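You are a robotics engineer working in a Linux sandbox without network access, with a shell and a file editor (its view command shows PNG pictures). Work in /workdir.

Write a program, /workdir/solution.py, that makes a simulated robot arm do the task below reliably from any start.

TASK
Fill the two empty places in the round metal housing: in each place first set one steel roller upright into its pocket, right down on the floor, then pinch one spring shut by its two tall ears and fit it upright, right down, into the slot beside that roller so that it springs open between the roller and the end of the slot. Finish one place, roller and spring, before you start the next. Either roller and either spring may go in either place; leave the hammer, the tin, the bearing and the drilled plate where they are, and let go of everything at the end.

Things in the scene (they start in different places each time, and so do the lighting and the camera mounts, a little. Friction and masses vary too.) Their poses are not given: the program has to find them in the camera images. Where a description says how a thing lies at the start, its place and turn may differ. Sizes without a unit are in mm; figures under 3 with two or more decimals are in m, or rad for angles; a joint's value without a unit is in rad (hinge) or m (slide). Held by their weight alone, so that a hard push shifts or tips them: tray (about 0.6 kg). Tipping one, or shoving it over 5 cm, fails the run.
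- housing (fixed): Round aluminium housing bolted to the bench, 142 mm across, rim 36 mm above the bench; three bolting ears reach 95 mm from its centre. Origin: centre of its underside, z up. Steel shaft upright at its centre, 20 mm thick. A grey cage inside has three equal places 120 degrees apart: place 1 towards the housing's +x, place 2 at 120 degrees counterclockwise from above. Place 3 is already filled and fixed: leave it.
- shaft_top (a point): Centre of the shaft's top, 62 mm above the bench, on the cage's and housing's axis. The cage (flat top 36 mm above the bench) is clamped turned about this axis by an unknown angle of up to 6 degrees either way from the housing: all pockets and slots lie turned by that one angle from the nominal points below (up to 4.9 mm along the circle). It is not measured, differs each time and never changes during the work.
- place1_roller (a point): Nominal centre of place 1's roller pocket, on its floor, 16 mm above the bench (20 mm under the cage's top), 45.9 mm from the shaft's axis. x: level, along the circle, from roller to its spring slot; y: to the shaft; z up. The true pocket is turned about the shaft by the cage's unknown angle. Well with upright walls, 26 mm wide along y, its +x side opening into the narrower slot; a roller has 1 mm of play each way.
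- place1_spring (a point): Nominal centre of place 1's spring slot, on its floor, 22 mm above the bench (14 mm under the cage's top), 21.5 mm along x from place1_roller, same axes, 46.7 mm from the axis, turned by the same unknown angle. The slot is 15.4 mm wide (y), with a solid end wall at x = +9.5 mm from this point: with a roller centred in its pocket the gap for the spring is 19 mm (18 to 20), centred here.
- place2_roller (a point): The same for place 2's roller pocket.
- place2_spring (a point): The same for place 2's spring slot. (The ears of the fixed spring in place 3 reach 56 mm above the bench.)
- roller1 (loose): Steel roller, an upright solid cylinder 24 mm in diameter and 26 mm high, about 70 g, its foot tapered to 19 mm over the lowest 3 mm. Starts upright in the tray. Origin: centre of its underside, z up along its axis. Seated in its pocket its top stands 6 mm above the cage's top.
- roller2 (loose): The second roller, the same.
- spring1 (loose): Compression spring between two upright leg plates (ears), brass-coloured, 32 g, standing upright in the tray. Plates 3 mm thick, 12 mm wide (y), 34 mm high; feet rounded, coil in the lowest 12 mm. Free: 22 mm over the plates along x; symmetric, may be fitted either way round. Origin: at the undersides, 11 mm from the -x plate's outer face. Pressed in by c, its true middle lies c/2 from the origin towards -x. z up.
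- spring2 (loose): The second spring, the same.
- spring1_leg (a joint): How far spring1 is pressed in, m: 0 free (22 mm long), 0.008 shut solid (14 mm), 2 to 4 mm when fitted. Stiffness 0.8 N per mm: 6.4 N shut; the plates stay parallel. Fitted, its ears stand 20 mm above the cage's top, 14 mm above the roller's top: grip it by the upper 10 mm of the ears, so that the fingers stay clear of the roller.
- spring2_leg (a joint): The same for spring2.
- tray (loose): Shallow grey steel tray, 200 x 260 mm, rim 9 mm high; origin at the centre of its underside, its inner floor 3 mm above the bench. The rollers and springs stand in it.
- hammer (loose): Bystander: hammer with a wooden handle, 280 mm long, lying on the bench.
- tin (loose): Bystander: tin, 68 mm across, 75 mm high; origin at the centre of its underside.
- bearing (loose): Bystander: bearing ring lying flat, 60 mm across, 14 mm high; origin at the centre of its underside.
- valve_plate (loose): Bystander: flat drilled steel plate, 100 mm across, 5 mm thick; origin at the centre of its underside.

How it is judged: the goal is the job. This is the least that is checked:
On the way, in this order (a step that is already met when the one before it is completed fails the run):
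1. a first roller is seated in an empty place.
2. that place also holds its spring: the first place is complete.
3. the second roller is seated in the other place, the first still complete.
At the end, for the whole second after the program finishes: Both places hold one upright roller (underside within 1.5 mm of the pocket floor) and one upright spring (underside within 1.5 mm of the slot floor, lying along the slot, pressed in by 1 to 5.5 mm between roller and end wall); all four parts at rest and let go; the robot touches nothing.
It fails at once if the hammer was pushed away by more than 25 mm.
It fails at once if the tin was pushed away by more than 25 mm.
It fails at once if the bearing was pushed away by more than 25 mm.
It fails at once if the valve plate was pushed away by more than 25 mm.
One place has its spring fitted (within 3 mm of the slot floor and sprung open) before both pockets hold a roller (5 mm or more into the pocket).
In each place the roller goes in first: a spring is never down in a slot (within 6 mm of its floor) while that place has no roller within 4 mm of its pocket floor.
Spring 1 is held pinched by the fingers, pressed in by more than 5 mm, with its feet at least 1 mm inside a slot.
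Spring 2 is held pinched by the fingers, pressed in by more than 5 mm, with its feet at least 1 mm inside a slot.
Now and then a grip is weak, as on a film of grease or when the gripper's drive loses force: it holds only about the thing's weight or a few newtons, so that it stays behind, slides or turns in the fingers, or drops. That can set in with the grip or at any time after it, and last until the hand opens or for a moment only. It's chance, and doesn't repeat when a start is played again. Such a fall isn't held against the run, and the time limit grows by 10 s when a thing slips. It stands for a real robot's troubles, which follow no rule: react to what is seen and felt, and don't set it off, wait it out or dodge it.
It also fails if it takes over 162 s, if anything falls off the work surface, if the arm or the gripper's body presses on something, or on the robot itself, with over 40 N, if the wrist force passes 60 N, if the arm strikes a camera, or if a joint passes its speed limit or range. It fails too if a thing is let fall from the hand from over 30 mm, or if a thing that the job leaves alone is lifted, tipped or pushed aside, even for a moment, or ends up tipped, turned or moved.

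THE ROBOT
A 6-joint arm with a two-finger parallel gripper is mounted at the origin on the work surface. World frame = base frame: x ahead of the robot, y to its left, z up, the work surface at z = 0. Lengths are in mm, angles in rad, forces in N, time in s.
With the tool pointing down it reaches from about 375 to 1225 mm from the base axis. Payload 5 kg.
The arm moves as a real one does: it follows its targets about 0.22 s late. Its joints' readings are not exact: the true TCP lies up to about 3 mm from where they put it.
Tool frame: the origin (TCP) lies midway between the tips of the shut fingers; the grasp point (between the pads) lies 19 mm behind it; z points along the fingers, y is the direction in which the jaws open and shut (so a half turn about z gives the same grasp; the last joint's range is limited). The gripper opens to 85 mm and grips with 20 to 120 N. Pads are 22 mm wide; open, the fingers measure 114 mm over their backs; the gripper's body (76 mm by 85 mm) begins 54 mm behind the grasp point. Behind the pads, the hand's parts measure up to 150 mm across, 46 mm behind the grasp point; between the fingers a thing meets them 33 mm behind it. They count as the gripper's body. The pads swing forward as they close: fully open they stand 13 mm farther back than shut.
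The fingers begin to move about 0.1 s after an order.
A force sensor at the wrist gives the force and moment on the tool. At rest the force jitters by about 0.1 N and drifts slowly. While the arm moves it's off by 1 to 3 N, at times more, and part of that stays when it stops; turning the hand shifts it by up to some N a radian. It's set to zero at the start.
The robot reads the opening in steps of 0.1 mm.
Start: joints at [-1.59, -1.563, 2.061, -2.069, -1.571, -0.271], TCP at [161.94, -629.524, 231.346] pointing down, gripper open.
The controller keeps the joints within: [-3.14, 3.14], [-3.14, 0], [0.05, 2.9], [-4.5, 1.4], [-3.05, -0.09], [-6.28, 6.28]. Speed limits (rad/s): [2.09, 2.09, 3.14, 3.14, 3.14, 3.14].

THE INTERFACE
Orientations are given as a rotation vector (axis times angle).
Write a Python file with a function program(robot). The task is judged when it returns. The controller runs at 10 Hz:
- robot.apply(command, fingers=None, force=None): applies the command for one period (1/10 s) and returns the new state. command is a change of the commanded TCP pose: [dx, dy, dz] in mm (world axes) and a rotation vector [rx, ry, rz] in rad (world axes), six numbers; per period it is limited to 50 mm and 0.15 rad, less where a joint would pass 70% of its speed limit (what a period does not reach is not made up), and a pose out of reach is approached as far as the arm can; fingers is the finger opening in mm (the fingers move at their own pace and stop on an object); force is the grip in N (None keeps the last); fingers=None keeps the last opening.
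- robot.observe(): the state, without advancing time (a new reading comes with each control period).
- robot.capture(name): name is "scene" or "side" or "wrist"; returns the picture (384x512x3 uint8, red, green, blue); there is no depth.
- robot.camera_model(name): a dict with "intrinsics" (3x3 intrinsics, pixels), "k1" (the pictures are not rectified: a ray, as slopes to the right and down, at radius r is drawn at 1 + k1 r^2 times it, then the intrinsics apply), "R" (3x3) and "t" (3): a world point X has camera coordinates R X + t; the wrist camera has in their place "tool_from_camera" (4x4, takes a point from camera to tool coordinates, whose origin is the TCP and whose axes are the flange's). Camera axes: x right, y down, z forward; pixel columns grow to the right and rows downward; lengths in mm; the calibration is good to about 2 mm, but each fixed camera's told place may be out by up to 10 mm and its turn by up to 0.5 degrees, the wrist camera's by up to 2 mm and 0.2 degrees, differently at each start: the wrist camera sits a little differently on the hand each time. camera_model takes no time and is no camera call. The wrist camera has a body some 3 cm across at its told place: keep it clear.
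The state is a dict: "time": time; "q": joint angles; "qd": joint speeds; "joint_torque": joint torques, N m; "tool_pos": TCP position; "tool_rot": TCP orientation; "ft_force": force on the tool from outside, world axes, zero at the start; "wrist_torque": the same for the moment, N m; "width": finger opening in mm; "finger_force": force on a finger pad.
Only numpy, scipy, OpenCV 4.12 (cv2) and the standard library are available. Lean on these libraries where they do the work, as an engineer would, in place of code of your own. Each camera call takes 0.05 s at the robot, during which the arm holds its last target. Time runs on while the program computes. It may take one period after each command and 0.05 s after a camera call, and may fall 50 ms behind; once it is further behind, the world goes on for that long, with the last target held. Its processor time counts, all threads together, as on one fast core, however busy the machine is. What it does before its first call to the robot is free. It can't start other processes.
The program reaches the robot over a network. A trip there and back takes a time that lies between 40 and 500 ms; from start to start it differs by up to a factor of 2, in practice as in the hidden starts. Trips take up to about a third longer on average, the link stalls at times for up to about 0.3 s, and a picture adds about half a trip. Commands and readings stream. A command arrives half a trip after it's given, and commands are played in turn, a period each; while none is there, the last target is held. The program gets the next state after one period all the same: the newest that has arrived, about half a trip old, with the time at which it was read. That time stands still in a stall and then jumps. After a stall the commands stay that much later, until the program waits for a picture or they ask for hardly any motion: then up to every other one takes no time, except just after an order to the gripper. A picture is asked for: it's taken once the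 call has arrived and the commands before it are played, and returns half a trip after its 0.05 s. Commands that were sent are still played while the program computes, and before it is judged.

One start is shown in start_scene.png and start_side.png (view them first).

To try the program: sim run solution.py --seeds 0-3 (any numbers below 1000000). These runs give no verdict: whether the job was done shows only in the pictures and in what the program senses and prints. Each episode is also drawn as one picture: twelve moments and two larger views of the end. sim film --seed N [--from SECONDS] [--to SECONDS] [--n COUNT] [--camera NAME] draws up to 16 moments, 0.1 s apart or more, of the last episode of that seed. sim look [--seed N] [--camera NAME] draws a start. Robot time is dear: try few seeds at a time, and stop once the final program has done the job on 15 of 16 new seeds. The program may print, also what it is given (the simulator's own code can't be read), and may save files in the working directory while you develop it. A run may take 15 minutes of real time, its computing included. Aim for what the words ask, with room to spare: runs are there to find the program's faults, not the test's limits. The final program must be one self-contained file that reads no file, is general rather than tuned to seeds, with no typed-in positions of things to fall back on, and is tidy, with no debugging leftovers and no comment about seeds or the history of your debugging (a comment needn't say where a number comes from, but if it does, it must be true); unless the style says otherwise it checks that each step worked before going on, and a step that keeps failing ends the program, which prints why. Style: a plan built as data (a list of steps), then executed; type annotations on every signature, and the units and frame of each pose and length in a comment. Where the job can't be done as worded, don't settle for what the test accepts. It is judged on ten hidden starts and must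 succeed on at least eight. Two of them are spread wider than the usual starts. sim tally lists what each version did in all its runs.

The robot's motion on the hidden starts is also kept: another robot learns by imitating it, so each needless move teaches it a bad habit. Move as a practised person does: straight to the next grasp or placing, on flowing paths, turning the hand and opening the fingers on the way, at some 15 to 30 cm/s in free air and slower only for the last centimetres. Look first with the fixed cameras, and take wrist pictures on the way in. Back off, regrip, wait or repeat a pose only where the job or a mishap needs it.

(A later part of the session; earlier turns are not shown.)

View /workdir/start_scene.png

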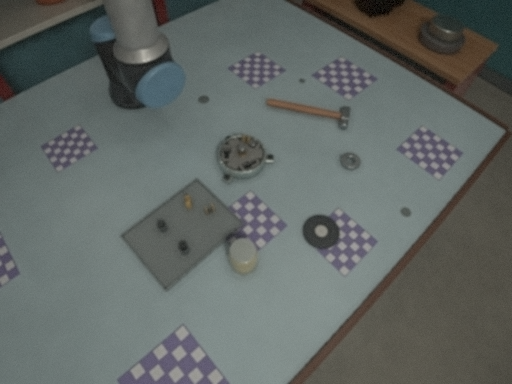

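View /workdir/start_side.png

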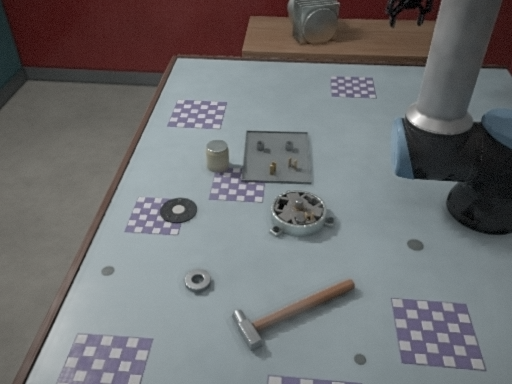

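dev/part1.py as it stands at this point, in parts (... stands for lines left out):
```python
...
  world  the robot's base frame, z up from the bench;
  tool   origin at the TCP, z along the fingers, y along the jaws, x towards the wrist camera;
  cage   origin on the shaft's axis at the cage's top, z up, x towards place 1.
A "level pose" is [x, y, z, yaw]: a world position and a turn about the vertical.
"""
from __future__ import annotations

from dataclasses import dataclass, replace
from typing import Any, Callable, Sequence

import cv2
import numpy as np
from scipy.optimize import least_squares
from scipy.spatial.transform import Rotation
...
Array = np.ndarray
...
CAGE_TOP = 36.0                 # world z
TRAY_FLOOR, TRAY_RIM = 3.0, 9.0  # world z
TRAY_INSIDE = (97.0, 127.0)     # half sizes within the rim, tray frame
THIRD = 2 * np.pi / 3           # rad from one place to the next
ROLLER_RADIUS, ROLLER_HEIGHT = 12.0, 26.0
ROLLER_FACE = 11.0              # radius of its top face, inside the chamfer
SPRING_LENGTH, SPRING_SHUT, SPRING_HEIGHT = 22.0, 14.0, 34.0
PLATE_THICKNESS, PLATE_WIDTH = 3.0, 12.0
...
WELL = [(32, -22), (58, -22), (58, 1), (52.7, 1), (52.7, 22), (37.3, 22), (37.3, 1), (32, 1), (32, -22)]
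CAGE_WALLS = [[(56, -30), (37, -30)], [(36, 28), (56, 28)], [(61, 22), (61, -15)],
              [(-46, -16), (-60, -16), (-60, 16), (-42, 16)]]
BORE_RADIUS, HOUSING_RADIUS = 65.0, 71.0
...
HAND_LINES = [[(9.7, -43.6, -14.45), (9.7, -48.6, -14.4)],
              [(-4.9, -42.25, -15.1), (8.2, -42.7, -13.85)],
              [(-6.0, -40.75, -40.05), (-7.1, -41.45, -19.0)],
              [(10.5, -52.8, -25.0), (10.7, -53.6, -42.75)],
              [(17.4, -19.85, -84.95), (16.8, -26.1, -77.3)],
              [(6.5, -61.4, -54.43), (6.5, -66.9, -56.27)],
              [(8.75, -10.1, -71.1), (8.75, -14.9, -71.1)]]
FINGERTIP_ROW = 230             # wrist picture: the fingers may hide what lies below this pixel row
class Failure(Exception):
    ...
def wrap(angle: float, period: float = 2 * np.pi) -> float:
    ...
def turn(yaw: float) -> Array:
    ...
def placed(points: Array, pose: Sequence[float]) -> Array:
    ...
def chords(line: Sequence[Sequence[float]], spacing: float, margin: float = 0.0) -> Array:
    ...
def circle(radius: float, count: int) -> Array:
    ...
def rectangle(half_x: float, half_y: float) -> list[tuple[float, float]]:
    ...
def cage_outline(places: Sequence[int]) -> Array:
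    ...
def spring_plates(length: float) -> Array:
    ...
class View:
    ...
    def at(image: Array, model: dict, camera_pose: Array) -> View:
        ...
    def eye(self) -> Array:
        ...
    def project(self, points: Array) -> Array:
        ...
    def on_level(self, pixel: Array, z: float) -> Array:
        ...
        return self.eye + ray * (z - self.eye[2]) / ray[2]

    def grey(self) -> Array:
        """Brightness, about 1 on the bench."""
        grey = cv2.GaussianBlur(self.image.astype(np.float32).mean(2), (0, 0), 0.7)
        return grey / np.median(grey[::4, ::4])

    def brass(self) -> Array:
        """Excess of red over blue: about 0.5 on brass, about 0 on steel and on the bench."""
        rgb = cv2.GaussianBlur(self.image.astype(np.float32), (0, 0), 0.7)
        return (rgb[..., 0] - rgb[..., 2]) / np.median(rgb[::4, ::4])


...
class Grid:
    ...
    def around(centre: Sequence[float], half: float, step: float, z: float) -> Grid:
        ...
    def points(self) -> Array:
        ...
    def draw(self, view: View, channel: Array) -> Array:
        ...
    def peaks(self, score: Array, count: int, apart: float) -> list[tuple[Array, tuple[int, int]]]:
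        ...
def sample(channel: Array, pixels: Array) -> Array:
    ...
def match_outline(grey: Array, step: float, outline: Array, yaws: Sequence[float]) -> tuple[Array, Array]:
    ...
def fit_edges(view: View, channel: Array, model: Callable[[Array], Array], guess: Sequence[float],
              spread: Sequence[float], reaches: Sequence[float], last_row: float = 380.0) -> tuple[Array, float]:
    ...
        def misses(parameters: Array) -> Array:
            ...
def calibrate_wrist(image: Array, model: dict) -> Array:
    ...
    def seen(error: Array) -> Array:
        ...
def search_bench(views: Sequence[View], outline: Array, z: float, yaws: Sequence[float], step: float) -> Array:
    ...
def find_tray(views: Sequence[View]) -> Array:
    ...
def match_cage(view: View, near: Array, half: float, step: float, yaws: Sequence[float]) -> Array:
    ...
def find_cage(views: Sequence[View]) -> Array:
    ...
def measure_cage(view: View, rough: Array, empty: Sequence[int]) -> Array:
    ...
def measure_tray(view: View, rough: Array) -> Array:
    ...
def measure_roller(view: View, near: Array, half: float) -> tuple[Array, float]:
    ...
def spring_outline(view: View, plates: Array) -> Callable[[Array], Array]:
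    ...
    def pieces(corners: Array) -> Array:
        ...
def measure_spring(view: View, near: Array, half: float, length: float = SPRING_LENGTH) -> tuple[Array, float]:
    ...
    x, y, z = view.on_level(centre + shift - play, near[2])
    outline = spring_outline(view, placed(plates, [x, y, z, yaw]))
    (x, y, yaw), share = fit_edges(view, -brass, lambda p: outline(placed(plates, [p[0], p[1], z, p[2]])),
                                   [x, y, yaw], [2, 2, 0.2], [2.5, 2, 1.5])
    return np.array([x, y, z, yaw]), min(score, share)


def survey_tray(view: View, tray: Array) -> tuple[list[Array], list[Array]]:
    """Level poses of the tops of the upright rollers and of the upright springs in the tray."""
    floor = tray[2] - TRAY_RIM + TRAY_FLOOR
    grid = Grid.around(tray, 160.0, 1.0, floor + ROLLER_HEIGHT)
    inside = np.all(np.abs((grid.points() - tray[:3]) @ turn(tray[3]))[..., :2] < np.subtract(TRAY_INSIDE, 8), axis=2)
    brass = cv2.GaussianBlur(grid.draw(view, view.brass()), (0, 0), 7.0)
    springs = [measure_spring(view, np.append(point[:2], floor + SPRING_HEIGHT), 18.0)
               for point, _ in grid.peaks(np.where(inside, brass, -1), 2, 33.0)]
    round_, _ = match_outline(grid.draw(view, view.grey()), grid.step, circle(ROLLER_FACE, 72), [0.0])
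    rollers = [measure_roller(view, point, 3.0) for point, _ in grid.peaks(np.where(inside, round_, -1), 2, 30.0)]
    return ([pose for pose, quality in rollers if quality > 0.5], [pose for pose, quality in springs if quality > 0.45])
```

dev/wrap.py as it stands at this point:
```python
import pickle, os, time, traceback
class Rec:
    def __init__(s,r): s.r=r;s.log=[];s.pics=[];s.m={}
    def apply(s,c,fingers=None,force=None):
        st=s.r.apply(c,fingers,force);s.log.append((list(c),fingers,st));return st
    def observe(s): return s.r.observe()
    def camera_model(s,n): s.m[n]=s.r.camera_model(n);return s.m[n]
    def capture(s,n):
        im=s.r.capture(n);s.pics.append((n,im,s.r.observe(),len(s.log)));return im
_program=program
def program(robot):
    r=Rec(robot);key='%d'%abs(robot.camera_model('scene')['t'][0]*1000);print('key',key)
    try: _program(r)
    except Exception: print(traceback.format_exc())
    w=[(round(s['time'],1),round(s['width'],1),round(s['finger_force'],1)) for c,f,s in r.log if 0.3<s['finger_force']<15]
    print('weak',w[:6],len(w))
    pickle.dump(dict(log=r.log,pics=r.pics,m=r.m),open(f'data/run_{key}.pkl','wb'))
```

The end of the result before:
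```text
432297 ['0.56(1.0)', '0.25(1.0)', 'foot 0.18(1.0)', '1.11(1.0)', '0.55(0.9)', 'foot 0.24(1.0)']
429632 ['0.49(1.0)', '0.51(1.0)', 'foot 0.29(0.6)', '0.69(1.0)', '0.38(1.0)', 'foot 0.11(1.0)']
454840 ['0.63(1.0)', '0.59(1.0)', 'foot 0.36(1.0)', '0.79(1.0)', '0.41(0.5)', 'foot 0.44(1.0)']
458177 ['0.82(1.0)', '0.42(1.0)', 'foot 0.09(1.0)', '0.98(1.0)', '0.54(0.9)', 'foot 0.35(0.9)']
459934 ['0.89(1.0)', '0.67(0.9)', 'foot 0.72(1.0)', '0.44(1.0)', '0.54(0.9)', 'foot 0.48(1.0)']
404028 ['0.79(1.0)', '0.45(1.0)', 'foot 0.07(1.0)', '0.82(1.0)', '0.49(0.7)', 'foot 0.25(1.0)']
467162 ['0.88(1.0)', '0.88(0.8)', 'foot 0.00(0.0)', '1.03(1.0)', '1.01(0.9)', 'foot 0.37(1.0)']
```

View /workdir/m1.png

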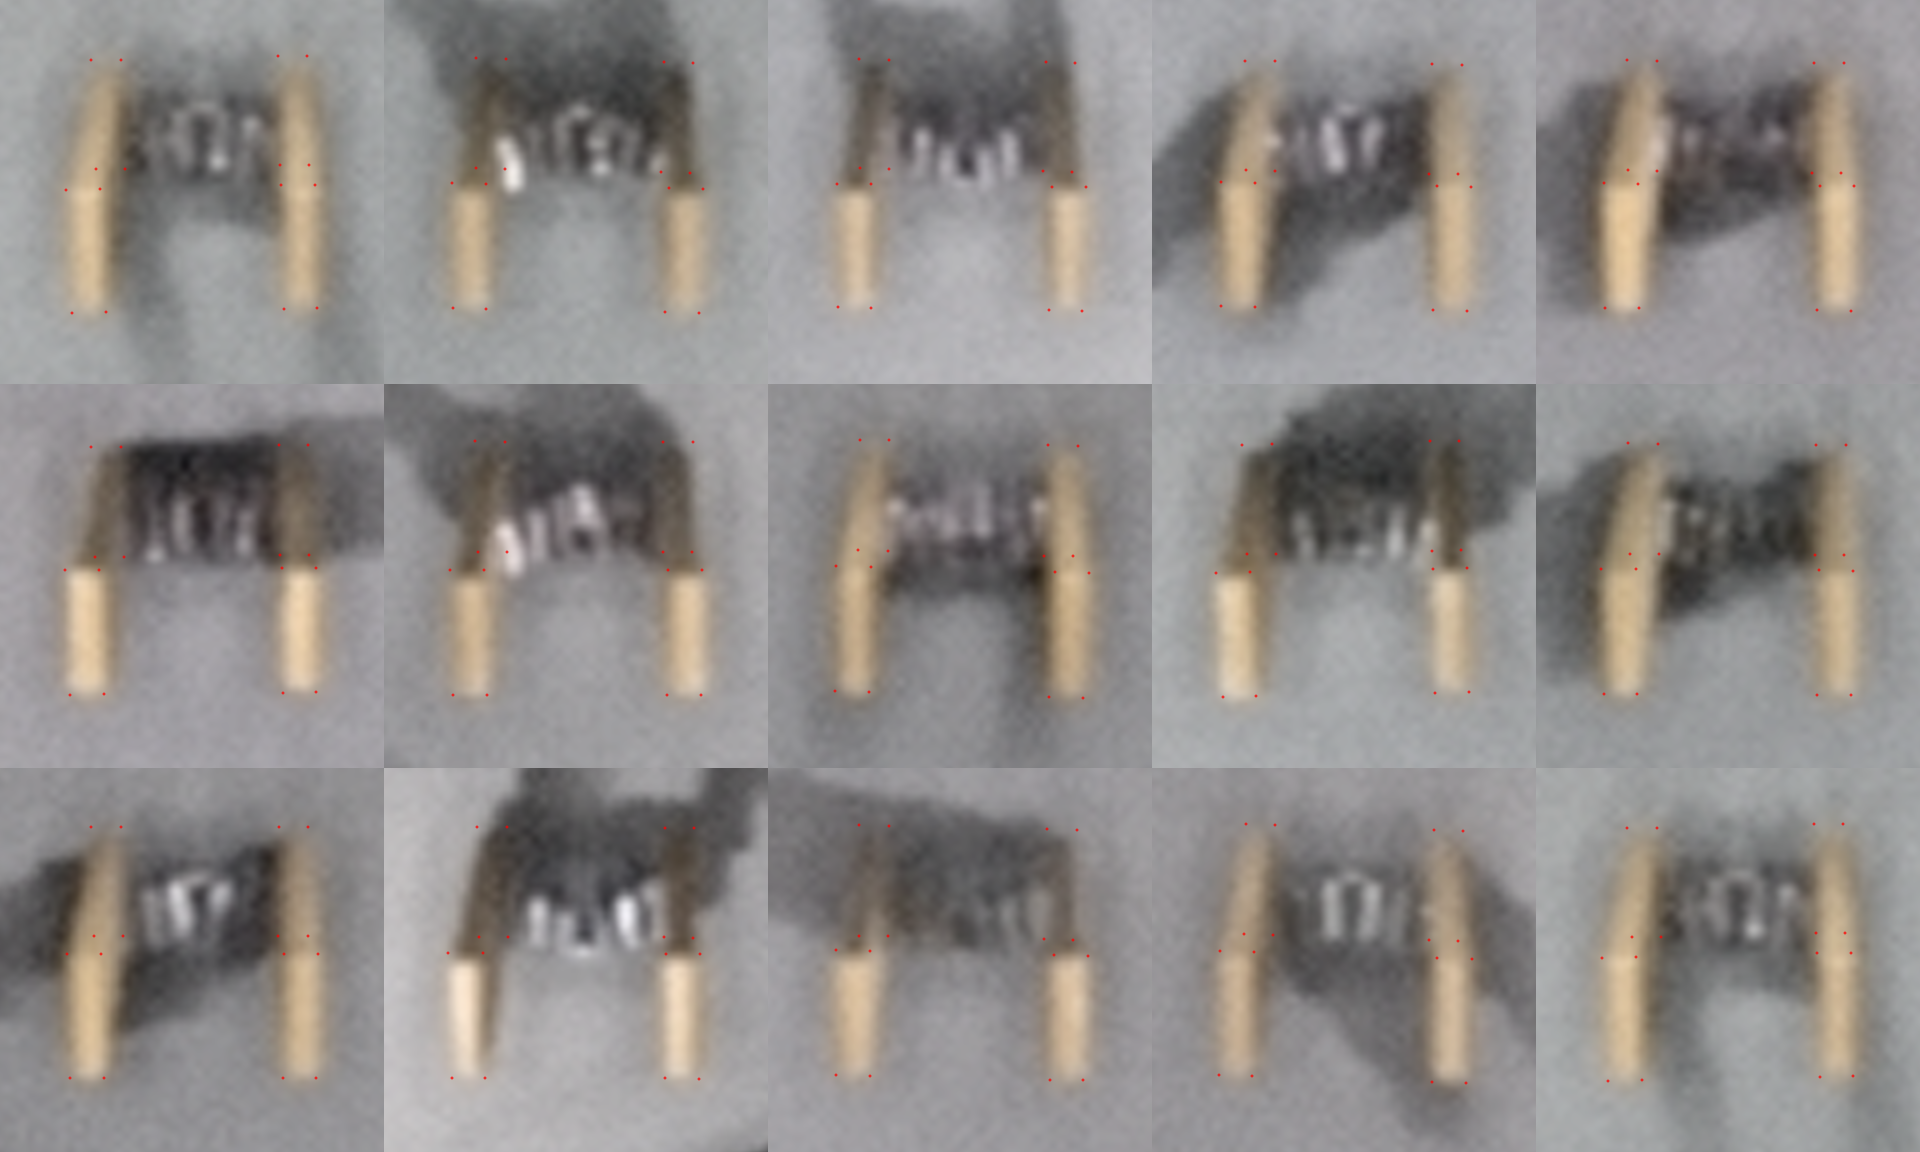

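```bash
cd /workdir; python3 - <<'E'
s=open('dev/part1.py').read()
s=s.replace("from dataclasses import dataclass, replace","from collections import Counter\nfrom dataclasses import dataclass, replace")
s=s.replace('''    def brass(self)''','''    def blue(self) -> Array:
        """Blue brightness, about 1 on the bench: steel is dark in it, the bench's purple squares are not."""
        blue = cv2.GaussianBlur(self.image[..., 2].astype(np.float32), (0, 0), 0.7)
        return blue / np.median(blue[::4, ::4])

    def brass(self)''')
i=s.index('def survey_tray')
s=s[:i]+'''@dataclass(frozen=True, eq=False)
class Kind:
    """A sort of part and how it is handled; lengths in mm."""
    name: str
    height: float
    seat: tuple[float, float, float]    # middle of its top when fitted in place 1, cage frame
    grip_depth: float                   # how far the TCP goes below its top
    held_width: float                   # the opening's reading when it is gripped by the fingertips
    approach_width: float
    release_width: float
    overtravel: float                   # how far the TCP may go below its fitted height, feeling for the floor
    measure: Callable[[View, Array, float], tuple[Array, float]]
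    far_edge: Array                     # pieces of its top's edge away from the camera; origin on its top, x to the camera
    solids: Array                       # corners of its convex solids, origin at its middle
    stances: dict[str, Array]           # how it can rest, as turns from upright; lying, its top points along +x


TOPPLE = Rotation.from_rotvec([0, np.pi / 2, 0]).as_matrix()
ROLLER = Kind("roller", ROLLER_HEIGHT, (45.0, -9.0, 6.0), 5.3, 22.1, 34.0, 30.0, 1.0, measure_roller,
              far_edge=circle(ROLLER_FACE, 72)[28:45] + [0.75, 0, 0],
              solids=np.concatenate([circle(radius, 24)[:, 0] + [0, 0, z] for radius, z in
                                     ((9.5, -13), (ROLLER_RADIUS, -10), (ROLLER_RADIUS, 12), (ROLLER_FACE, 13))])[None],
              stances={"upright": np.eye(3), "on its side": TOPPLE})
SPRING = Kind("spring", SPRING_HEIGHT, (45.0, 12.5, 20.0), 9.0, 12.6, 32.0, 27.0, 3.0, measure_spring,
              far_edge=np.concatenate([chords([(-5.5, y + 1.2), (-5.5, y - 1.2)], 0.3) for y in (-5.5, 5.5)]),
              solids=spring_plates(SPRING_LENGTH).reshape(2, 8, 3) + [0, 0, SPRING_HEIGHT / 2],
              stances={"upright": np.eye(3), "on its side": TOPPLE @ turn(np.pi / 2), "on one ear": TOPPLE})
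CLEAR_FIT = 0.45                # least quality of a fit that counts as seeing the part


def survey_tray(view: View, tray: Array) -> dict[Kind, list[Array]]:
    """Level poses of the tops of the upright parts in the tray, whose rim is at the level pose `tray`."""
    floor = tray[2] - TRAY_RIM + TRAY_FLOOR
    grid = Grid.around(tray, 160.0, 1.0, floor + ROLLER_HEIGHT)
    inside = np.all(np.abs((grid.points() - tray[:3]) @ turn(tray[3]))[..., :2] < np.subtract(TRAY_INSIDE, 8), axis=2)
    roundness, _ = match_outline(grid.draw(view, view.grey()), grid.step, circle(ROLLER_FACE, 72), [0.0])
    brass = cv2.GaussianBlur(grid.draw(view, view.brass()), (0, 0), 7.0)
    parts = {}
    for kind, score, half in ((ROLLER, roundness, 3.0), (SPRING, brass, 18.0)):
        fits = [kind.measure(view, np.append(point[:2], floor + kind.height), half)
                for point, _ in grid.peaks(np.where(inside, score, -1), 2, 33.0)]
        parts[kind] = [pose for pose, quality in fits if quality > CLEAR_FIT]
    return parts


def measure_slip(view: View, kind: Kind, hand: Array) -> tuple[float, float]:
    """How far (mm) a held part has slid down, and how far its foot has swung along the tool's x.

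    `hand` is the TCP's level pose. A roller's foot does not stand out, so its swing is given as zero.
    """
    top = hand[:4] + [0, 0, kind.grip_depth, 0]

    def shift(channel: Array, edge: Array) -> tuple[float, float]:
        """Seeming shift of an edge towards the camera, and the shift that sliding down by 1 mm would give."""
        (moved,), share = fit_edges(view, channel, lambda p: placed(edge + [p[0], 0, 0], top), [0.0], [5.0], [12, 2])
        ray = view.eye - placed(edge[:, 0], top).mean(0)
        return moved if share > 0.4 else np.nan, np.linalg.norm(ray[:2]) / ray[2]

    moved, per_mm = shift(view.grey(), kind.far_edge)
    slide = float(np.nan_to_num(moved) / per_mm)
    if kind is ROLLER:
        return slide, 0.0
    feet = np.concatenate([chords([(6.3, y - 1.2, -32), (6.3, y + 1.2, -32)], 0.3) for y in (-5.5, 5.5)])
    moved, per_mm = shift(-view.brass(), feet)
    return slide, float(np.nan_to_num(moved - slide * per_mm))


@dataclass(frozen=True)
class Sighting:
    """A dropped part."""
    quality: float
    stance: str
    pose: Array                 # level pose of its middle
    floor: float                # world z of what it rests on


def silhouette(view: View, solids: Array) -> Array:
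    """Pieces (n, 2, 2), in pixels, of the outline of convex solids given by their corners in the world."""
    hulls = [cv2.convexHull(pixels.astype(np.float32))[:, 0] for pixels in view.project(solids)]
    pieces = []
    for hull in hulls:
        closed = np.vstack([hull, hull[:1]])
        run = np.append(0, np.cumsum(np.linalg.norm(np.diff(closed, axis=0), axis=1)))
        at = np.arange(0, run[-1] - 0.1)[:, None] + [0.0, 0.1]
        own = np.stack([np.interp(at, run, closed[:, 0]), np.interp(at, run, closed[:, 1])], axis=-1)
        pieces += [piece for piece in own if all(other is hull or cv2.pointPolygonTest(other, piece[0], False) < 0
                                                 for other in hulls)]
    return np.array(pieces)


def identify(view: View, kind: Kind, near: Array, floor: float, stances: Sequence[str], yaw_step: float) -> Sighting:
    """The best of the ways in which a part may rest at height `floor`, within about 12 mm of the world point `near`."""
    channel = view.blue() if kind is ROLLER else -view.brass()
    sightings = []
    for stance in stances:
        solids = kind.solids @ kind.stances[stance].T
        middle = np.append(near[:2], floor - solids[..., 2].min())
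        centre = view.project(middle)
        scale = view.K[0, 0] / np.linalg.norm(middle - view.eye)        # pixels per mm
        size, play = int(36 * scale), int(12 * scale)
        patch = cv2.getRectSubPix(channel, (2 * size + 1,) * 2, tuple(centre))
        sweep = 2 * np.pi if stance != "upright" else np.pi if kind is SPRING else yaw_step
        for yaw in np.arange(0, sweep, yaw_step):
            outline = np.pad(silhouette(view, placed(solids, [*middle, yaw])) - centre, ((0, 0), (0, 0), (0, 1)))
            score = match_outline(patch, 1.0, outline, [0.0])[0][size - play:size + play + 1, size - play:size + play + 1]
            _, quality, _, shift = cv2.minMaxLoc(score)
            sightings.append(Sighting(quality, stance, np.append(view.on_level(centre + shift - play, middle[2]), yaw), floor))
    return max(sightings, key=lambda sighting: sighting.quality)


def orient_spring(views: Sequence[View], spring: Sighting) -> Sighting:
    """Settles which end of a lying spring is its top: the coil, rough to look at, is at the other end."""
    coil = np.mgrid[-6:6.1:1, -4:4.1:1, -15:-6.9:1].reshape(3, -1).T @ SPRING.stances[spring.stance].T
    poses = [spring.pose, spring.pose + [0, 0, 0, np.pi]]
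    roughness = sum(sample(np.abs(cv2.Laplacian(view.grey(), -1)), view.project(np.array([placed(coil, p) for p in poses])))
                    for view in views).mean(1)
    return replace(spring, pose=poses[np.argmax(roughness)])
'''
open('dev/part1.py','w').write(s)
E
cat > dev/part2.py <<'E'


# ---------------------------------------------------------------- moving

PERIOD = 0.1                    # s
FREE_SPEED = 190.0              # mm/s, mean over a leg in free air
TURN_SPEED = 0.9                # rad/s, mean over a leg
TRAVEL_HEIGHT = 106.0           # world z of the TCP, at which a held part clears everything on the bench
GRIP_FORCE = 20.0               # N
TOUCH, BUMP = 3.0, 8.0          # N upwards: felt while creeping, and felt at speed


@dataclass(frozen=True)
class Leg:
    """One smooth stretch of a path."""
    pose: Sequence[float]       # where it ends: a hand pose, whose lean may be left out
    speed: float = FREE_SPEED   # mm/s, mean
    overlap: float = 0.0        # s by which it starts before the leg ahead of it has ended
    fingers: float | None = None  # opening ordered at its start, mm


def orientation(pose: Array) -> Rotation:
    """The tool's orientation in the world at a hand pose."""
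    return Rotation.from_euler("xyz", [np.pi, pose[4], pose[3]])


class Arm:
    """The robot, commanded by hand poses [x, y, z, yaw, lean] of the TCP in the world.

    At zero lean the tool points down and its x axis lies at the yaw; a positive lean lowers the camera's side.
    """

    def __init__(self, robot: Any) -> None:
        self.robot = robot
        self.state = robot.observe()
        x_axis = Rotation.from_rotvec(self.state["tool_rot"]).apply([1, 0, 0])
        self.pose = np.array([*self.state["tool_pos"], np.arctan2(x_axis[1], x_axis[0]), 0.0])
        self.model = robot.camera_model("wrist")
        self.mount = calibrate_wrist(robot.capture("wrist"), self.model)
        self.rest_force = 0.0

    @property
    def push(self) -> float:
        """Upward force on the tool (N) since it last stood free."""
        return self.state["ft_force"][2] - self.rest_force

    def nearest(self, yaw: float, period: float = 2 * np.pi) -> float:
        """The equivalent yaw nearest to the present one that leaves the last joint within its range."""
        yaw = self.pose[3] + wrap(yaw - self.pose[3], period)
        return yaw if abs(yaw) < 5.0 else yaw - np.sign(yaw) * period

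    def command(self, pose: Array, fingers: float | None = None) -> None:
        """Sends one period's target."""
        spin = (orientation(pose) * orientation(self.pose).inv()).as_rotvec()
        self.state = self.robot.apply([*(pose - self.pose)[:3], *spin], fingers, None if fingers is None else GRIP_FORCE)
        self.pose = pose

    def hold(self, seconds: float, fingers: float | None = None, until: Callable[[], bool] = lambda: False) -> bool:
        """Stays put for at most that long; True if `until` came true."""
        for period in range(round(seconds / PERIOD)):
            self.command(self.pose, None if period else fingers)
            if until():
                return True
        return False

    def glide(self, legs: Sequence[Leg], stop: Callable[[], bool] = lambda: False) -> bool:
        """Follows overlapping legs as one flowing path; False if `stop` ended it early."""
        origin = self.pose
        changes = np.diff([origin, *((*leg.pose, 0.0)[:5] for leg in legs)], axis=0)
        starts, spans, end = [], [], 0.0
        for leg, change in zip(legs, changes):
            distance = np.linalg.norm(change[:3])
            spans.append(max(distance / leg.speed, np.sqrt(distance / 200), np.linalg.norm(change[3:]) / TURN_SPEED, PERIOD))
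            starts.append(max([end - leg.overlap, 0.0] + starts))
            end = max(end, starts[-1] + spans[-1])
        orders = [(start, leg.fingers) for start, leg in zip(starts, legs) if leg.fingers is not None]
        for now in PERIOD * np.arange(1, np.ceil(end / PERIOD) + 1):
            done = 0.5 - 0.5 * np.cos(np.pi * np.clip((now - np.array(starts)) / spans, 0, 1))
            self.command(origin + done @ changes, orders.pop(0)[1] if orders and orders[0][0] < now else None)
            if stop():
                return False
        return True

    def travel(self, goal: Sequence[float], fingers: float | None = None, stop: Callable[[], bool] = lambda: False) -> bool:
        """Goes up, across and down to a hand pose, with rounded corners; False if `stop` ended it early."""
        x, y, z, yaw, lean = self.pose
        near = np.hypot(goal[0] - x, goal[1] - y) < 25 and abs(goal[3] - yaw) < 0.3
        height = max(goal[2], z if near else TRAVEL_HEIGHT)
        return self.glide([Leg([x, y, max(z, min(height, TRAVEL_HEIGHT)), yaw, lean]),
                           Leg([goal[0], goal[1], height, *goal[3:]], overlap=0.35, fingers=fingers),
                           Leg(goal, overlap=0.35)], stop)

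    def feel_down(self, lowest: float, speed: float, stop: Callable[[], bool] = lambda: False) -> bool:
        """Creeps down (mm/s) to world z `lowest` at most, and eases off to where it touched; True if it did."""
        def done() -> bool:
            return self.push > TOUCH or stop()

        while self.pose[2] > lowest and not done():
            self.command(self.pose - [0, 0, speed * PERIOD, 0, 0])
        if not done():
            self.hold(0.8, until=done)
        touched = self.push > TOUCH
        if touched:
            self.ease_off()
        return touched

    def ease_off(self, clearance: float = 0.0) -> None:
        """Takes back the descent that was commanded beyond the last reading, and `clearance` mm more."""
        self.command(np.array([*self.pose[:2], self.state["tool_pos"][2] + clearance, *self.pose[3:]]))

    def grip(self, narrowest: float, widest: float, opening: float) -> bool:
        """Shuts the fingers, once more if the grip is weak; True if they hold firmly between the two widths (mm)."""
        def firm() -> bool:
            return self.state["finger_force"] > 0.75 * GRIP_FORCE and narrowest < self.state["width"] < widest

        self.hold(0.2)
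        for _ in range(2):
            self.hold(0.4, 0.0)
            if self.hold(1.0, until=firm):
                return True
            empty = self.state["width"] < narrowest
            self.hold(0.6, opening)
            if empty:
                break
        return False

    def settle(self) -> None:
        """Waits until the arm has all but caught up with its target."""
        self.hold(2.0, until=lambda: np.linalg.norm(self.state["tool_pos"] - self.pose[:3]) < 3.0)

    def look(self) -> View:
        """A wrist picture in the world frame, taken standing free."""
        self.settle()
        image = self.robot.capture("wrist")
        self.state = self.robot.observe()
        self.rest_force = self.state["ft_force"][2]
        tool = np.eye(4)
        tool[:3, :3], tool[:3, 3] = Rotation.from_rotvec(self.state["tool_rot"]).as_matrix(), self.state["tool_pos"]
        return View.at(image, self.model, tool @ self.mount)

    def fixed_views(self) -> list[View]:
        """Pictures of the side and the scene camera, in the world frame."""
        models = {name: self.robot.camera_model(name) for name in ("side", "scene")}
        return [View(self.robot.capture(name), m["intrinsics"], m["k1"], m["R"], m["t"]) for name, m in models.items()]


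# ---------------------------------------------------------------- the job

SURVEY_HEIGHT = 180.0           # world z of the TCP from which the wrist camera sees the whole tray
PICK_HOVER, FIT_HOVER = 42.0, 32.0  # mm of the TCP above a part's top, and above its own fitted height
FEEL_BIAS = 0.6                 # mm by which a part's floor is felt higher than it is seen
PICK_LEAN = np.radians(-52.0)   # lean at which a lying part is taken; a quarter turn on, it stands
MAX_DETOURS = 8                 # for one part


@dataclass(frozen=True)
class Step:
    """One entry of the plan: the name of a method of Job, and the part and the place (0 or 1) that it is about."""
    action: str
    kind: Kind | None = None
    place: int | None = None


@dataclass(frozen=True)
class Detour:
    """Why a part's remaining steps cannot follow, and the actions that replace them."""
    reason: str
    actions: tuple[str, ...]


INSTALL = ("pick", "carry", "fit")


class Job:
    """What is known of the scene, and the actions. An action returns None if it worked, or else a Detour."""

    def __init__(self, robot: Any) -> None:
        self.arm = Arm(robot)
        views = self.arm.fixed_views()
        self.tray = find_tray(views)                    # level pose of its rim
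        self.cage = find_cage(views)                    # level pose of the cage frame
        self.loose: dict[Kind, list[Array]] = {ROLLER: [], SPRING: []}  # level poses of waiting parts' tops
        self.fitted: list[tuple[Kind, int]] = [(ROLLER, 2), (SPRING, 2)]
        self.origin = self.tray                         # level pose of the top of the part in work, where it stood
        self.last_seen = self.tray[:3]                  # world point from which to search for that part
        self.dropped: Sighting | None = None

    @property
    def tray_floor(self) -> float:
        """World z."""
        return self.tray[2] - TRAY_RIM + TRAY_FLOOR

    def facing(self, place: int) -> float:
        """Yaw that has the jaws along a place's slot and the camera over the cage."""
        return self.arm.nearest(self.cage[3] + place * THIRD + np.pi)

    def seat(self, kind: Kind, place: int) -> Array:
        """World point of a fitted part's top."""
        return placed(turn(place * THIRD) @ kind.seat, self.cage)

    def fitted_hand(self, step: Step) -> Array:
        """Level pose of the TCP when it holds the step's part on its floor."""
        return np.append(self.seat(step.kind, step.place) + [0, 0, FEEL_BIAS - step.kind.grip_depth], self.facing(step.place))

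    def waiting(self) -> Array:
        """World (x, y) of all the waiting parts."""
        return np.array([pose[:2] for poses in self.loose.values() for pose in poses]).reshape(-1, 2)

    def lost(self, kind: Kind) -> bool:
        return self.arm.state["width"] < kind.held_width - 4.0

    def unpinched(self, kind: Kind) -> bool:
        return kind is SPRING and self.arm.state["width"] > SPRING_SHUT + 0.5

    def missing(self, reason: str, point: Array) -> Detour:
        """The part is somewhere around a world point."""
        self.last_seen = np.array(point[:3])
        return Detour(reason, ("search",))

    # ---- the planned actions

    def survey(self, step: Step) -> None:
        """Finds the parts from above the tray, on the way to the first of them."""
        yaw = self.arm.pose[3] + np.clip(self.facing(step.place) - self.arm.pose[3], -1.5, 1.5)
        self.arm.glide([Leg([*placed([-32, 0, 0], [*self.tray[:3], yaw])[:2], SURVEY_HEIGHT, yaw])])
        view = self.arm.look()
        self.tray = measure_tray(view, self.tray)
        self.tray[2] = (self.tray[2] + TRAY_RIM) / 2    # the seen and the nominal height are about equally good
        self.loose = survey_tray(view, self.tray)

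    def choose_grasp(self, kind: Kind, place: int) -> tuple[int, float]:
        """Index of the waiting part, and the yaw, that take least travel and turning and leave the fingers room."""
        here, there = self.arm.pose[3], self.facing(place)
        options = []
        for index, part in enumerate(self.loose[kind]):
            others = np.array([p for p in self.waiting() if np.any(p != part[:2])] + [[np.inf, 0.0]])[:-1]
            way = np.linalg.norm(part[:2] - self.arm.pose[:2]) + np.linalg.norm(part[:2] - self.cage[:2])
            period = np.pi if kind is SPRING else np.pi / 12
            for yaw in self.arm.nearest(part[3] + np.pi / 2, period) + period * np.arange(-12, 13):
                outside = np.maximum(np.abs((others - part[:2]) @ turn(yaw)[:2, :2]) - [11, 31], 0)  # of the open fingers
                crowding = np.maximum(20 - np.linalg.norm(outside, axis=1), 0).sum()
                if abs(yaw) < 5.0:
                    options.append((way + 60 * ((yaw - here) ** 2 + (yaw - there) ** 2) + 100 * crowding, index, yaw))
        return min(options)[1:]

    def pick(self, step: Step) -> Detour | None:
        """Grips an upright part by its top."""
        kind, arm = step.kind, self.arm
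        if not self.loose[kind]:
            return self.missing(f"no {kind.name} is in sight", self.tray)
        index, yaw = self.choose_grasp(kind, step.place)
        part = self.loose[kind].pop(index)
        arm.travel([*part[:2], part[2] + PICK_HOVER, yaw], kind.approach_width)
        self.origin, quality = kind.measure(arm.look(), part[:3], 9.0)
        if quality < CLEAR_FIT:
            return self.missing(f"the {kind.name} does not stand where it did", part)
        x, y, top, along = self.origin
        if kind is SPRING:
            yaw += wrap(along + np.pi / 2 - yaw, np.pi)
        arm.glide([Leg([x, y, top + 6, yaw]), Leg([x, y, top - kind.grip_depth, yaw], 30, 0.2)])
        if not arm.grip(kind.held_width - 2, kind.held_width + 2, kind.approach_width):
            return self.missing(f"the {kind.name} could not be gripped", part)
        return None

    def carry(self, step: Step) -> Detour | None:
        """Brings the held part above its well."""
        kind, arm = step.kind, self.arm
        goal = self.fitted_hand(step) + [0, 0, FIT_HOVER, 0]
        if arm.travel(goal, stop=lambda: self.lost(kind) or self.unpinched(kind)):
            return None
        if self.unpinched(kind):
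            return Detour("the grip on the spring went slack", ("put_back", *INSTALL))
        if np.linalg.norm(arm.state["tool_pos"] - self.origin[:3]) < 30:
            self.loose[kind].append(self.origin)
            return Detour(f"the {kind.name} stayed behind", INSTALL)
        return self.missing(f"the {kind.name} was dropped", arm.state["tool_pos"])

    def fit(self, step: Step) -> Detour | None:
        """Lowers the held part into its well until the floor is felt, and lets go."""
        kind, arm = step.kind, self.arm
        view = arm.look()
        self.cage = measure_cage(view, self.cage, [k for k in (0, 1) if (ROLLER, k) not in self.fitted])
        x, y, z, yaw = self.fitted_hand(step)
        if self.lost(kind):
            return self.missing(f"the {kind.name} was dropped", arm.pose)
        slide, swing = measure_slip(view, kind, arm.pose)
        if self.unpinched(kind) or abs(swing) > 1.2 or not -2.0 < slide < kind.grip_depth:
            return Detour(f"the {kind.name} has shifted in the fingers", ("put_back", *INSTALL))

        def slipped() -> bool:
            return self.lost(kind) or self.unpinched(kind)

        floor = z + (slide if slide > 1.0 else 0.0)
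        arm.glide([Leg([x, y, floor + 22, yaw]), Leg([x, y, z + kind.grip_depth + 1, yaw], 25, 0.15),
                   Leg([x, y, floor, yaw], 5, 0.3)], lambda: arm.push > BUMP or slipped())
        touched = arm.feel_down(z - kind.overtravel, 1.0, slipped)
        if self.lost(kind):
            arm.ease_off(5.0)
            return self.missing(f"the {kind.name} slipped out over its well", arm.pose)
        if arm.pose[2] > z + kind.grip_depth + 1:
            return Detour(f"the {kind.name} did not enter its well", ("put_back", *INSTALL))
        if kind is SPRING and (self.unpinched(kind) or not touched):
            self.last_seen = arm.pose[:3] + [0, 0, kind.grip_depth]
            return Detour("the spring's floor was not felt", ("refit",))
        return self.let_go(step)

    def let_go(self, step: Step) -> None:
        self.arm.hold(0.3, step.kind.release_width)
        self.fitted.append((step.kind, step.place))

    def inspect(self, step: Step) -> None:
        """Lifts the hand away and checks that both springs stand sprung open in their slots."""
        self.arm.glide([Leg([*self.arm.pose[:2], TRAVEL_HEIGHT, self.arm.pose[3]])])
        view = self.arm.look()
        for place in (0, 1):
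            seat = self.seat(SPRING, place)
            pose, quality = measure_spring(view, seat, 5.0, 20.0)
            if quality < 0.3 or np.linalg.norm(pose[:2] - seat[:2]) > 3.0:
                raise Failure(f"the spring is not seen in its slot in place {place + 1}")

    # ---- the actions after a mishap

    def set_down(self, goal: Sequence[float], lowest: float, opening: float) -> None:
        """Feels down from a hand pose to world z `lowest` at most, and opens the fingers."""
        arm = self.arm
        arm.travel(goal)
        arm.settle()
        arm.rest_force = arm.state["ft_force"][2]
        arm.feel_down(lowest, 3.0, lambda: arm.state["width"] < 5.0)
        arm.hold(0.4, opening)

    def put_back(self, step: Step) -> None:
        """Stands the held part where it came from, to grip it anew."""
        kind = step.kind
        x, y, top, along = self.origin
        yaw = self.arm.nearest(along + np.pi / 2, np.pi) if kind is SPRING else self.arm.pose[3]
        self.set_down([x, y, top, yaw], top - kind.grip_depth - 10, kind.approach_width)
        self.loose[kind].append(self.origin)

    def refit(self, step: Step) -> Detour | None:
        """Grips a part that is already in its well, its top last seen at a known height, and presses it to the floor."""
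        kind, arm = step.kind, self.arm
        x, y, z, yaw = self.fitted_hand(step)
        height = max(z, self.last_seen[2] - kind.grip_depth)
        if arm.pose[2] > height + 15:
            arm.travel([x, y, height + 15, yaw], kind.release_width)
        else:
            arm.hold(0.4, kind.release_width)
        if not arm.glide([Leg([x, y, height, yaw], 6.0)], lambda: arm.push > BUMP):
            arm.ease_off(5.0)
            return self.missing(f"the {kind.name} is in the fingers' way", arm.pose)
        if not arm.grip(kind.held_width - 2, kind.held_width + 3, kind.release_width):
            return self.missing(f"the {kind.name} is not in its well", arm.pose)
        touched = arm.feel_down(z - kind.overtravel, 1.5, lambda: self.lost(kind))
        if kind is SPRING and not touched:
            self.last_seen = arm.pose[:3] + [0, 0, kind.grip_depth + 7]
            return Detour("the spring is still above its floor", ("refit",))
        return self.let_go(step)

    def floor_at(self, point: Array) -> float:
        """World z of what lies under a world point."""
        if np.linalg.norm(point[:2] - self.cage[:2]) < HOUSING_RADIUS:
            return self.cage[2]
        in_tray = np.all(np.abs((point[:2] - self.tray[:2]) @ turn(self.tray[3])[:2, :2]) < TRAY_INSIDE)
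        return self.tray_floor if in_tray else self.tray_floor - TRAY_FLOOR

    def sight(self, view: View, kind: Kind, near: Array, yaw_step: float) -> Sighting:
        """How a part rests near a world point. The cage's dark wells would pass for lying rollers."""
        floor = self.floor_at(near)
        stances = ["upright"] if kind is ROLLER and floor == self.cage[2] else list(kind.stances)
        return identify(view, kind, near, floor, stances, yaw_step)

    def candidates(self, view: View, kind: Kind) -> list[Sighting]:
        """Things that look like the missing part and are not accounted for, the likeliest first."""
        known = [pose[:3] for pose in self.loose[kind]] + [self.seat(*part) for part in self.fitted if part[0] is kind]
        known.append(self.cage[:3] + [0, 0, 14])        # the shaft and its brass bush
        channel = -view.blue() if kind is ROLLER else view.brass()
        grid = Grid.around(self.last_seen, 200.0, 2.0, 15.0)
        picture, pixels = grid.draw(view, channel), view.project(grid.points())
        blobs = cv2.GaussianBlur(picture, (0, 0), 3.5) - cv2.GaussianBlur(picture, (0, 0), 9.0)
        blobs[np.any((pixels < 5) | (pixels > [506, FINGERTIP_ROW + 5]), axis=2)] = -1
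        for point in known:
            seeming = view.on_level(view.project(point - [0, 0, 8]), grid.z)
            blobs[np.linalg.norm(grid.points() - seeming, axis=2) < 19] = -1
        sightings = []
        for point, cell in grid.peaks(blobs, 8, 18.0):
            raised = view.on_level(pixels[cell], self.cage[2] + 12)
            near = raised if self.floor_at(raised) == self.cage[2] else point
            sighting = self.sight(view, kind, near, np.radians(15))
            if all(np.linalg.norm(sighting.pose[:2] - other[:2]) > 14 for other in known):
                sightings.append(sighting)
        return sorted(sightings, key=lambda s: np.linalg.norm(s.pose[:2] - self.last_seen[:2]) / 1500 - s.quality)

    def search(self, step: Step) -> Detour:
        """Looks for the missing part around where it was last seen, then from straight above it."""
        kind, arm = step.kind, self.arm
        seat = self.seat(kind, step.place)
        off_seat = np.linalg.norm(self.last_seen[:2] - seat[:2])
        yaw = arm.pose[3]
        arm.travel([*placed([-50, 0, 0], [*self.last_seen, yaw])[:2], SURVEY_HEIGHT, yaw], 85.0)
        wide = arm.look()
        for rough in self.candidates(wide, kind)[:1]:
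            if rough.quality < 0.4:
                break
            arm.travel([*placed([-75, 0, 0], [*rough.pose[:3], yaw])[:2], 85.0, yaw])
            close = arm.look()
            found = self.sight(close, kind, rough.pose, np.radians(5))
            if found.quality > 0.45:
                return self.follow_up(step, found, [wide, close])
        if kind is ROLLER and off_seat < 15:
            self.last_seen = seat
            return Detour("the roller seems to have fallen into its pocket", ("refit",))
        arm.travel([*arm.pose[:2], SURVEY_HEIGHT, arm.nearest(yaw + 2.5)])
        return Detour(f"the {kind.name} is nowhere to be seen", ("search",))

    def follow_up(self, step: Step, found: Sighting, views: Sequence[View]) -> Detour:
        """What to do with a part that was found."""
        kind = step.kind
        seat = self.seat(kind, step.place)
        if found.stance == "upright":
            if np.linalg.norm(found.pose[:2] - seat[:2]) < 4:
                self.last_seen = seat
                return Detour(f"the {kind.name} is in its well", ("refit",))
            self.loose[kind].append(np.array([*found.pose[:2], found.floor + kind.height, found.pose[3]]))
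            return Detour(f"the {kind.name} was found upright", INSTALL)
        self.dropped = orient_spring(views, found) if kind is SPRING else found
        if found.floor == self.tray_floor and self.leaning_room(self.dropped.pose) > 0:
            return Detour(f"the {kind.name} lies {found.stance}", ("stand_up", *INSTALL))
        return Detour(f"the {kind.name} lies {found.stance}, with no room to stand it up", ("shift", "search"))

    def leaning_room(self, lying: Array) -> float:
        """Room to spare (mm) for the leaning hand at a lying part's level pose: from other parts, outside things and the base."""
        def along(*distances: float) -> Array:
            return placed([[d, 0, 0] for d in distances], lying)[:, :2]

        def gap(points: Array) -> float:
            return np.linalg.norm(points[:, None] - self.waiting(), axis=2).min(initial=200.0)

        in_tray = np.abs((along(0, 130) - self.tray[:2]) @ turn(self.tray[3])[:2, :2])
        return min(gap(along(-15, 10, 35)) - 45, gap(along(55, 75, 95)) - 58,
                   (TRAY_INSIDE - in_tray - [[35], [15]]).min(), np.linalg.norm(along(230, -180), axis=1).min() - 400)

    def shift(self, step: Step) -> Detour | None:
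        """Moves a lying part, as it lies, to where the tray has most room for standing it up."""
        arm, (x, y, _, along), floor = self.arm, self.dropped.pose, self.dropped.floor
        spots = [np.append(placed([u, v, 0], self.tray), yaw) for u in np.arange(-55, 56, 11)
                 for v in np.arange(-85, 86, 17) for yaw in np.arange(0, 2 * np.pi, np.pi / 12)]
        spot = max(spots, key=lambda pose: min(self.leaning_room(pose), 15) - abs(wrap(pose[3] - along)))
        if self.leaning_room(spot) < 0:
            raise Failure(f"there is no room to stand the {step.kind.name} up")
        height = 8.0 if floor == self.cage[2] else 4.0  # of the TCP above the floor; a fitted roller stands out by 6
        yaw = arm.nearest(along, np.pi)
        arm.travel([x, y, floor + 40, yaw], 38.0)
        if not arm.glide([Leg([x, y, floor + height + 8, yaw], 30), Leg([x, y, floor + height, yaw], 8, 0.2)],
                         lambda: arm.push > BUMP):
            arm.ease_off(1.0)
        if not arm.grip(8.0, 30.0, 38.0):
            return self.missing(f"the lying {step.kind.name} could not be gripped", self.dropped.pose)
        slack = 12.0 if floor == self.cage[2] else 2.0  # on the cage it may have lain askew
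        goal = [*spot[:2], self.tray_floor + height + slack, arm.nearest(yaw + spot[3] - along)]
        self.set_down(goal, self.tray_floor + 2, 34.0)
        self.last_seen = spot[:3]
        return None

    def stand_up(self, step: Step) -> Detour | None:
        """Grips a lying part with the hand leaning over its top end, swings it upright and sets it down."""
        kind, arm, floor = step.kind, self.arm, self.tray_floor
        above_foot, above_floor = 13.0, 11.0            # where the TCP goes on the lying part
        x, y, _ = placed([above_foot - kind.height / 2, 0, 0], self.dropped.pose)
        yaw, upright = arm.nearest(self.dropped.pose[3] + np.pi), PICK_LEAN + np.pi / 2
        arm.travel([x, y, floor + 45, yaw, PICK_LEAN], 38.0)
        arm.glide([Leg([x, y, floor + above_floor, yaw, PICK_LEAN], 30)])
        if not arm.grip(8.0, 27.0, 38.0):
            return self.missing(f"the lying {kind.name} could not be gripped", self.dropped.pose)
        goal = [x, y, floor + above_foot + 3, yaw, upright]
        arm.glide([Leg([x, y, floor + 35, yaw, PICK_LEAN]), Leg([x, y, floor + 35, yaw, upright], overlap=0.2),
                   Leg(goal, 30, 0.2)])
        self.set_down(goal, floor + above_foot - 3, 38.0)
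        arm.glide([Leg([x, y, floor + 60, yaw, upright]), Leg([x, y, floor + kind.height + PICK_HOVER, yaw], overlap=0.3)])
        along = yaw + (np.pi / 2 if self.dropped.stance == "on its side" else 0.0)
        self.loose[kind].append(np.array([x, y, floor + kind.height, along]))
        return None


def make_plan(job: Job) -> list[Step]:
    """The steps of the job, beginning with the place that needs less turning of the hand."""
    places = sorted((0, 1), key=lambda place: abs(job.facing(place) - job.arm.pose[3]))
    return [Step("survey", place=places[0]),
            *(Step(action, kind, place) for place in places for kind in (ROLLER, SPRING) for action in INSTALL),
            Step("inspect")]


def execute(job: Job, plan: list[Step]) -> None:
    """Runs the steps in turn. A detour replaces the steps that are left for its part."""
    detours: Counter = Counter()
    while plan:
        step, *plan = plan
        detour = getattr(job, step.action)(step)
        if detour is None:
            continue
        part = (step.kind, step.place)
        detours[part] += 1
        if detours[part] > MAX_DETOURS:
            raise Failure(f"too many tries in place {step.place + 1}: {detour.reason}")
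        print(f"Place {step.place + 1}: {detour.reason}.")
        plan = [replace(step, action=action) for action in detour.actions] + [s for s in plan if (s.kind, s.place) != part]


def program(robot: Any) -> None:
    try:
        job = Job(robot)
        execute(job, make_plan(job))
    except Failure as failure:
        print(f"Stopped: {failure}.")
    else:
        print("Both places are filled.")
E
cat > dev/wrap.py <<'E'

import pickle, os, time, traceback, json
np.set_printoptions(precision=2, suppress=True)
class Rec:
    def __init__(s,r): s.r=r;s.log=[];s.pics=[];s.m={};s.act=None;s.n=0;s.count=Counter();s.drops=[]
    def apply(s,c,fingers=None,force=None):
        s.n+=1
        for a,k,nth,at in s.drops:
            if s.act==(a,k) and s.count[s.act]==nth:
                if s.n==at: fingers=34;print('  inject',a,k,s.r.observe()['tool_pos'])
                if s.n==at+2: fingers=0
        st=s.r.apply(c,fingers,force);s.log.append((list(c),fingers,st));return st
    def observe(s): return s.r.observe()
    def camera_model(s,n): s.m[n]=s.r.camera_model(n);return s.m[n]
    def capture(s,n):
        im=s.r.capture(n);s.pics.append((n,im,s.r.observe(),len(s.log)));return im
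_program=program
def program(robot):
    r=Rec(robot);key='%d'%abs(robot.camera_model('scene')['t'][0]*1000);print('key',key)
    r.drops=json.load(open('dev/drops.json')).get(key,[]);snaps=[]
    def wrapa(name):
        f=getattr(Job,name)
        def g(self,step):
            r.act=(name,step.kind.name if step.kind else None);r.count[r.act]+=1;r.n=0
            snaps.append((name,r.act[1],step.place,len(r.pics),dict(tray=self.tray.copy(),cage=self.cage.copy(),last_seen=np.array(self.last_seen),loose={k.name:list(v) for k,v in self.loose.items()},fitted=[(k.name,p) for k,p in self.fitted])))
            if name not in INSTALL+('survey',): print('  >',name,'t=%.1f'%self.arm.state['time'],'pic',len(r.pics))
            o=f(self,step)
            if name in('fit','refit'): print('  ',name,step.kind.name,'dz %.2f'%(self.arm.pose[2]-self.fitted_hand(step)[2]),'F %.1f'%self.arm.push,SL[-1:] )
            return o
        setattr(Job,name,g)
    for n in 'survey pick carry fit inspect put_back refit search shift stand_up'.split(): wrapa(n)
    SL=[];G=globals();ms=G['measure_slip'];idf=Job.follow_up;cd=Job.candidates
    def ms2(*a): o=ms(*a);SL.append(np.round(o,2).tolist());return o
    G['measure_slip']=ms2
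    def fu(self,step,found,views): print('   found',found);return idf(self,step,found,views)
    def cd2(self,v,k): o=cd(self,v,k);print('   cand',[(round(c.quality,2),c.stance,c.pose[:2].round().tolist()) for c in o[:3]]);return o
    Job.follow_up=fu;Job.candidates=cd2
    try: _program(r)
    except Exception: print(traceback.format_exc())
    pickle.dump(dict(log=r.log,pics=r.pics,m=r.m,snaps=snaps),open(f'data/run_{key}.pkl','wb'))
E
cat > dev/go.sh <<'E'
cd /workdir; cat dev/part1.py dev/part2.py > solution.py; cat solution.py dev/wrap.py > dev/run.py; sim run dev/run.py --seeds $1 | grep -v -e printed: | sed 's/(forces smoothed.*limit)//'
E
echo '{"432297":[["carry","roller",1,7],["carry","spring",1,9]],"434967":[["carry","roller",1,14],["carry","spring",2,12]]}' > dev/drops.json; bash dev/go.sh 2-3
```

```text
seed 2: ran (61.68 s, 2.11 s of it while the program computed)
  peaks : {'wrist_N': 4.97, 'joint_speed': 0.29}
    key 432297
      inject carry roller [480.97 -63.24  23.69]
       fit roller dz 32.49 F 0.0 []
    Place 1: the roller was dropped.
      > search t=15.9 pic 6
       cand [(0.6, 'upright', [459.0, 168.0]), (0.61, 'upright', [531.0, 151.0]), (0.59, 'on its side', [420.0, 214.0])]
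       found Sighting(quality=0.5638742446899414, stance='upright', pose=array([457.51, 166.62,  48.51,   0.  ]), floor=np.float64(35.50870172711115))
    Place 1: the roller is in its well.
      > refit t=21.4 pic 8
       refit roller dz 0.00 F 0.1 []
    Place 1: the roller is not in its well.
      > search t=27.0 pic 8
       cand [(0.64, 'upright', [459.0, 167.0]), (0.64, 'upright', [500.0, 92.0]), (0.61, 'upright', [530.0, 150.0])]
       found Sighting(quality=0.5851954817771912, stance='upright', pose=array([457.4 , 166.46,  48.51,   0.  ]), floor=np.float64(35.50870172711115))
    Place 1: the roller is in its well.
      > refit t=32.5 pic 10
       refit roller dz 0.00 F 0.1 []
    Place 1: the roller is not in its well.
      > search t=38.0 pic 10
       cand [(0.65, 'upright', [459.0, 168.0]), (0.64, 'upright', [500.0, 91.0]), (0.6, 'upright', [530.0, 150.0])]
       found Sighting(quality=0.6147807836532593, stance='upright', pose=array([457.25, 166.76,  48.51,   0.  ]), floor=np.float64(35.50870172711115))
    Place 1: the roller is in its well.
      > refit t=43.5 pic 12
       refit roller dz 0.00 F 0.0 []
    Place 1: the roller is not in its well.
      > search t=49.0 pic 12
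       cand [(0.65, 'upright', [459.0, 168.0]), (0.64, 'upright', [500.0, 91.0]), (0.59, 'on its side', [420.0, 214.0])]
       found Sighting(quality=0.6070772409439087, stance='upright', pose=array([457.77, 167.03,  48.51,   0.  ]), floor=np.float64(35.50870172711115))
    Place 1: the roller is in its well.
      > refit t=54.3 pic 14
       refit roller dz 0.00 F 0.1 []
    Stopped: too many tries in place 1: the roller is not in its well.
seed 3: ran (59.8 s, 1.15 s of it while the program computed)
  peaks : {'wrist_N': 3.94, 'joint_speed': 0.25}
    key 434967
      inject carry roller [ 531.16 -269.86   86.87]
       fit roller dz 32.67 F 0.0 []
    Place 2: the roller was dropped.
      > search t=15.3 pic 6
       cand [(0.64, 'upright', [529.0, 39.0]), (0.64, 'on its side', [480.0, -31.0]), (0.58, 'on its side', [554.0, 96.0])]
       found Sighting(quality=0.6090129613876343, stance='upright', pose=array([527.15,  39.74,  48.33,   0.  ]), floor=np.float64(35.32686872861325))
    Place 2: the roller is in its well.
      > refit t=20.3 pic 8
       refit roller dz 0.00 F 0.0 []
    Place 2: the roller is not in its well.
      > search t=25.8 pic 8
       cand [(0.65, 'upright', [529.0, 40.0]), (0.6, 'on its side', [553.0, 95.0]), (0.62, 'on its side', [483.0, -39.0])]
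       found Sighting(quality=0.5899643898010254, stance='upright', pose=array([526.89,  39.84,  48.33,   0.  ]), floor=np.float64(35.32686872861325))
    Place 2: the roller is in its well.
      > refit t=30.9 pic 10
       refit roller dz 0.00 F 0.0 []
    Place 2: the roller is not in its well.
      > search t=36.5 pic 10
       cand [(0.65, 'upright', [529.0, 40.0]), (0.62, 'on its side', [553.0, 95.0]), (0.63, 'on its side', [483.0, -39.0])]
       found Sighting(quality=0.6060195565223694, stance='upright', pose=array([527.38,  39.51,  48.33,   0.  ]), floor=np.float64(35.32686872861325))
    Place 2: the roller is in its well.
      > refit t=41.6 pic 12
       refit roller dz 0.00 F -0.1 []
    Place 2: the roller is not in its well.
      > search t=47.1 pic 12
       cand [(0.66, 'upright', [529.0, 40.0]), (0.61, 'on its side', [553.0, 95.0]), (0.63, 'on its side', [483.0, -39.0])]
       found Sighting(quality=0.5981491804122925, stance='upright', pose=array([527.71,  40.01,  48.33,   0.  ]), floor=np.float64(35.32686872861325))
    Place 2: the roller is in its well.
      > refit t=52.4 pic 14
       refit roller dz 0.00 F -0.0 []
    Stopped: too many tries in place 2: the roller is not in its well.
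seed 2 drawn, picture: /workdir/pics/film_40_2.png
seed 3 drawn, picture: /workdir/pics/film_40_3.png
2 run
```

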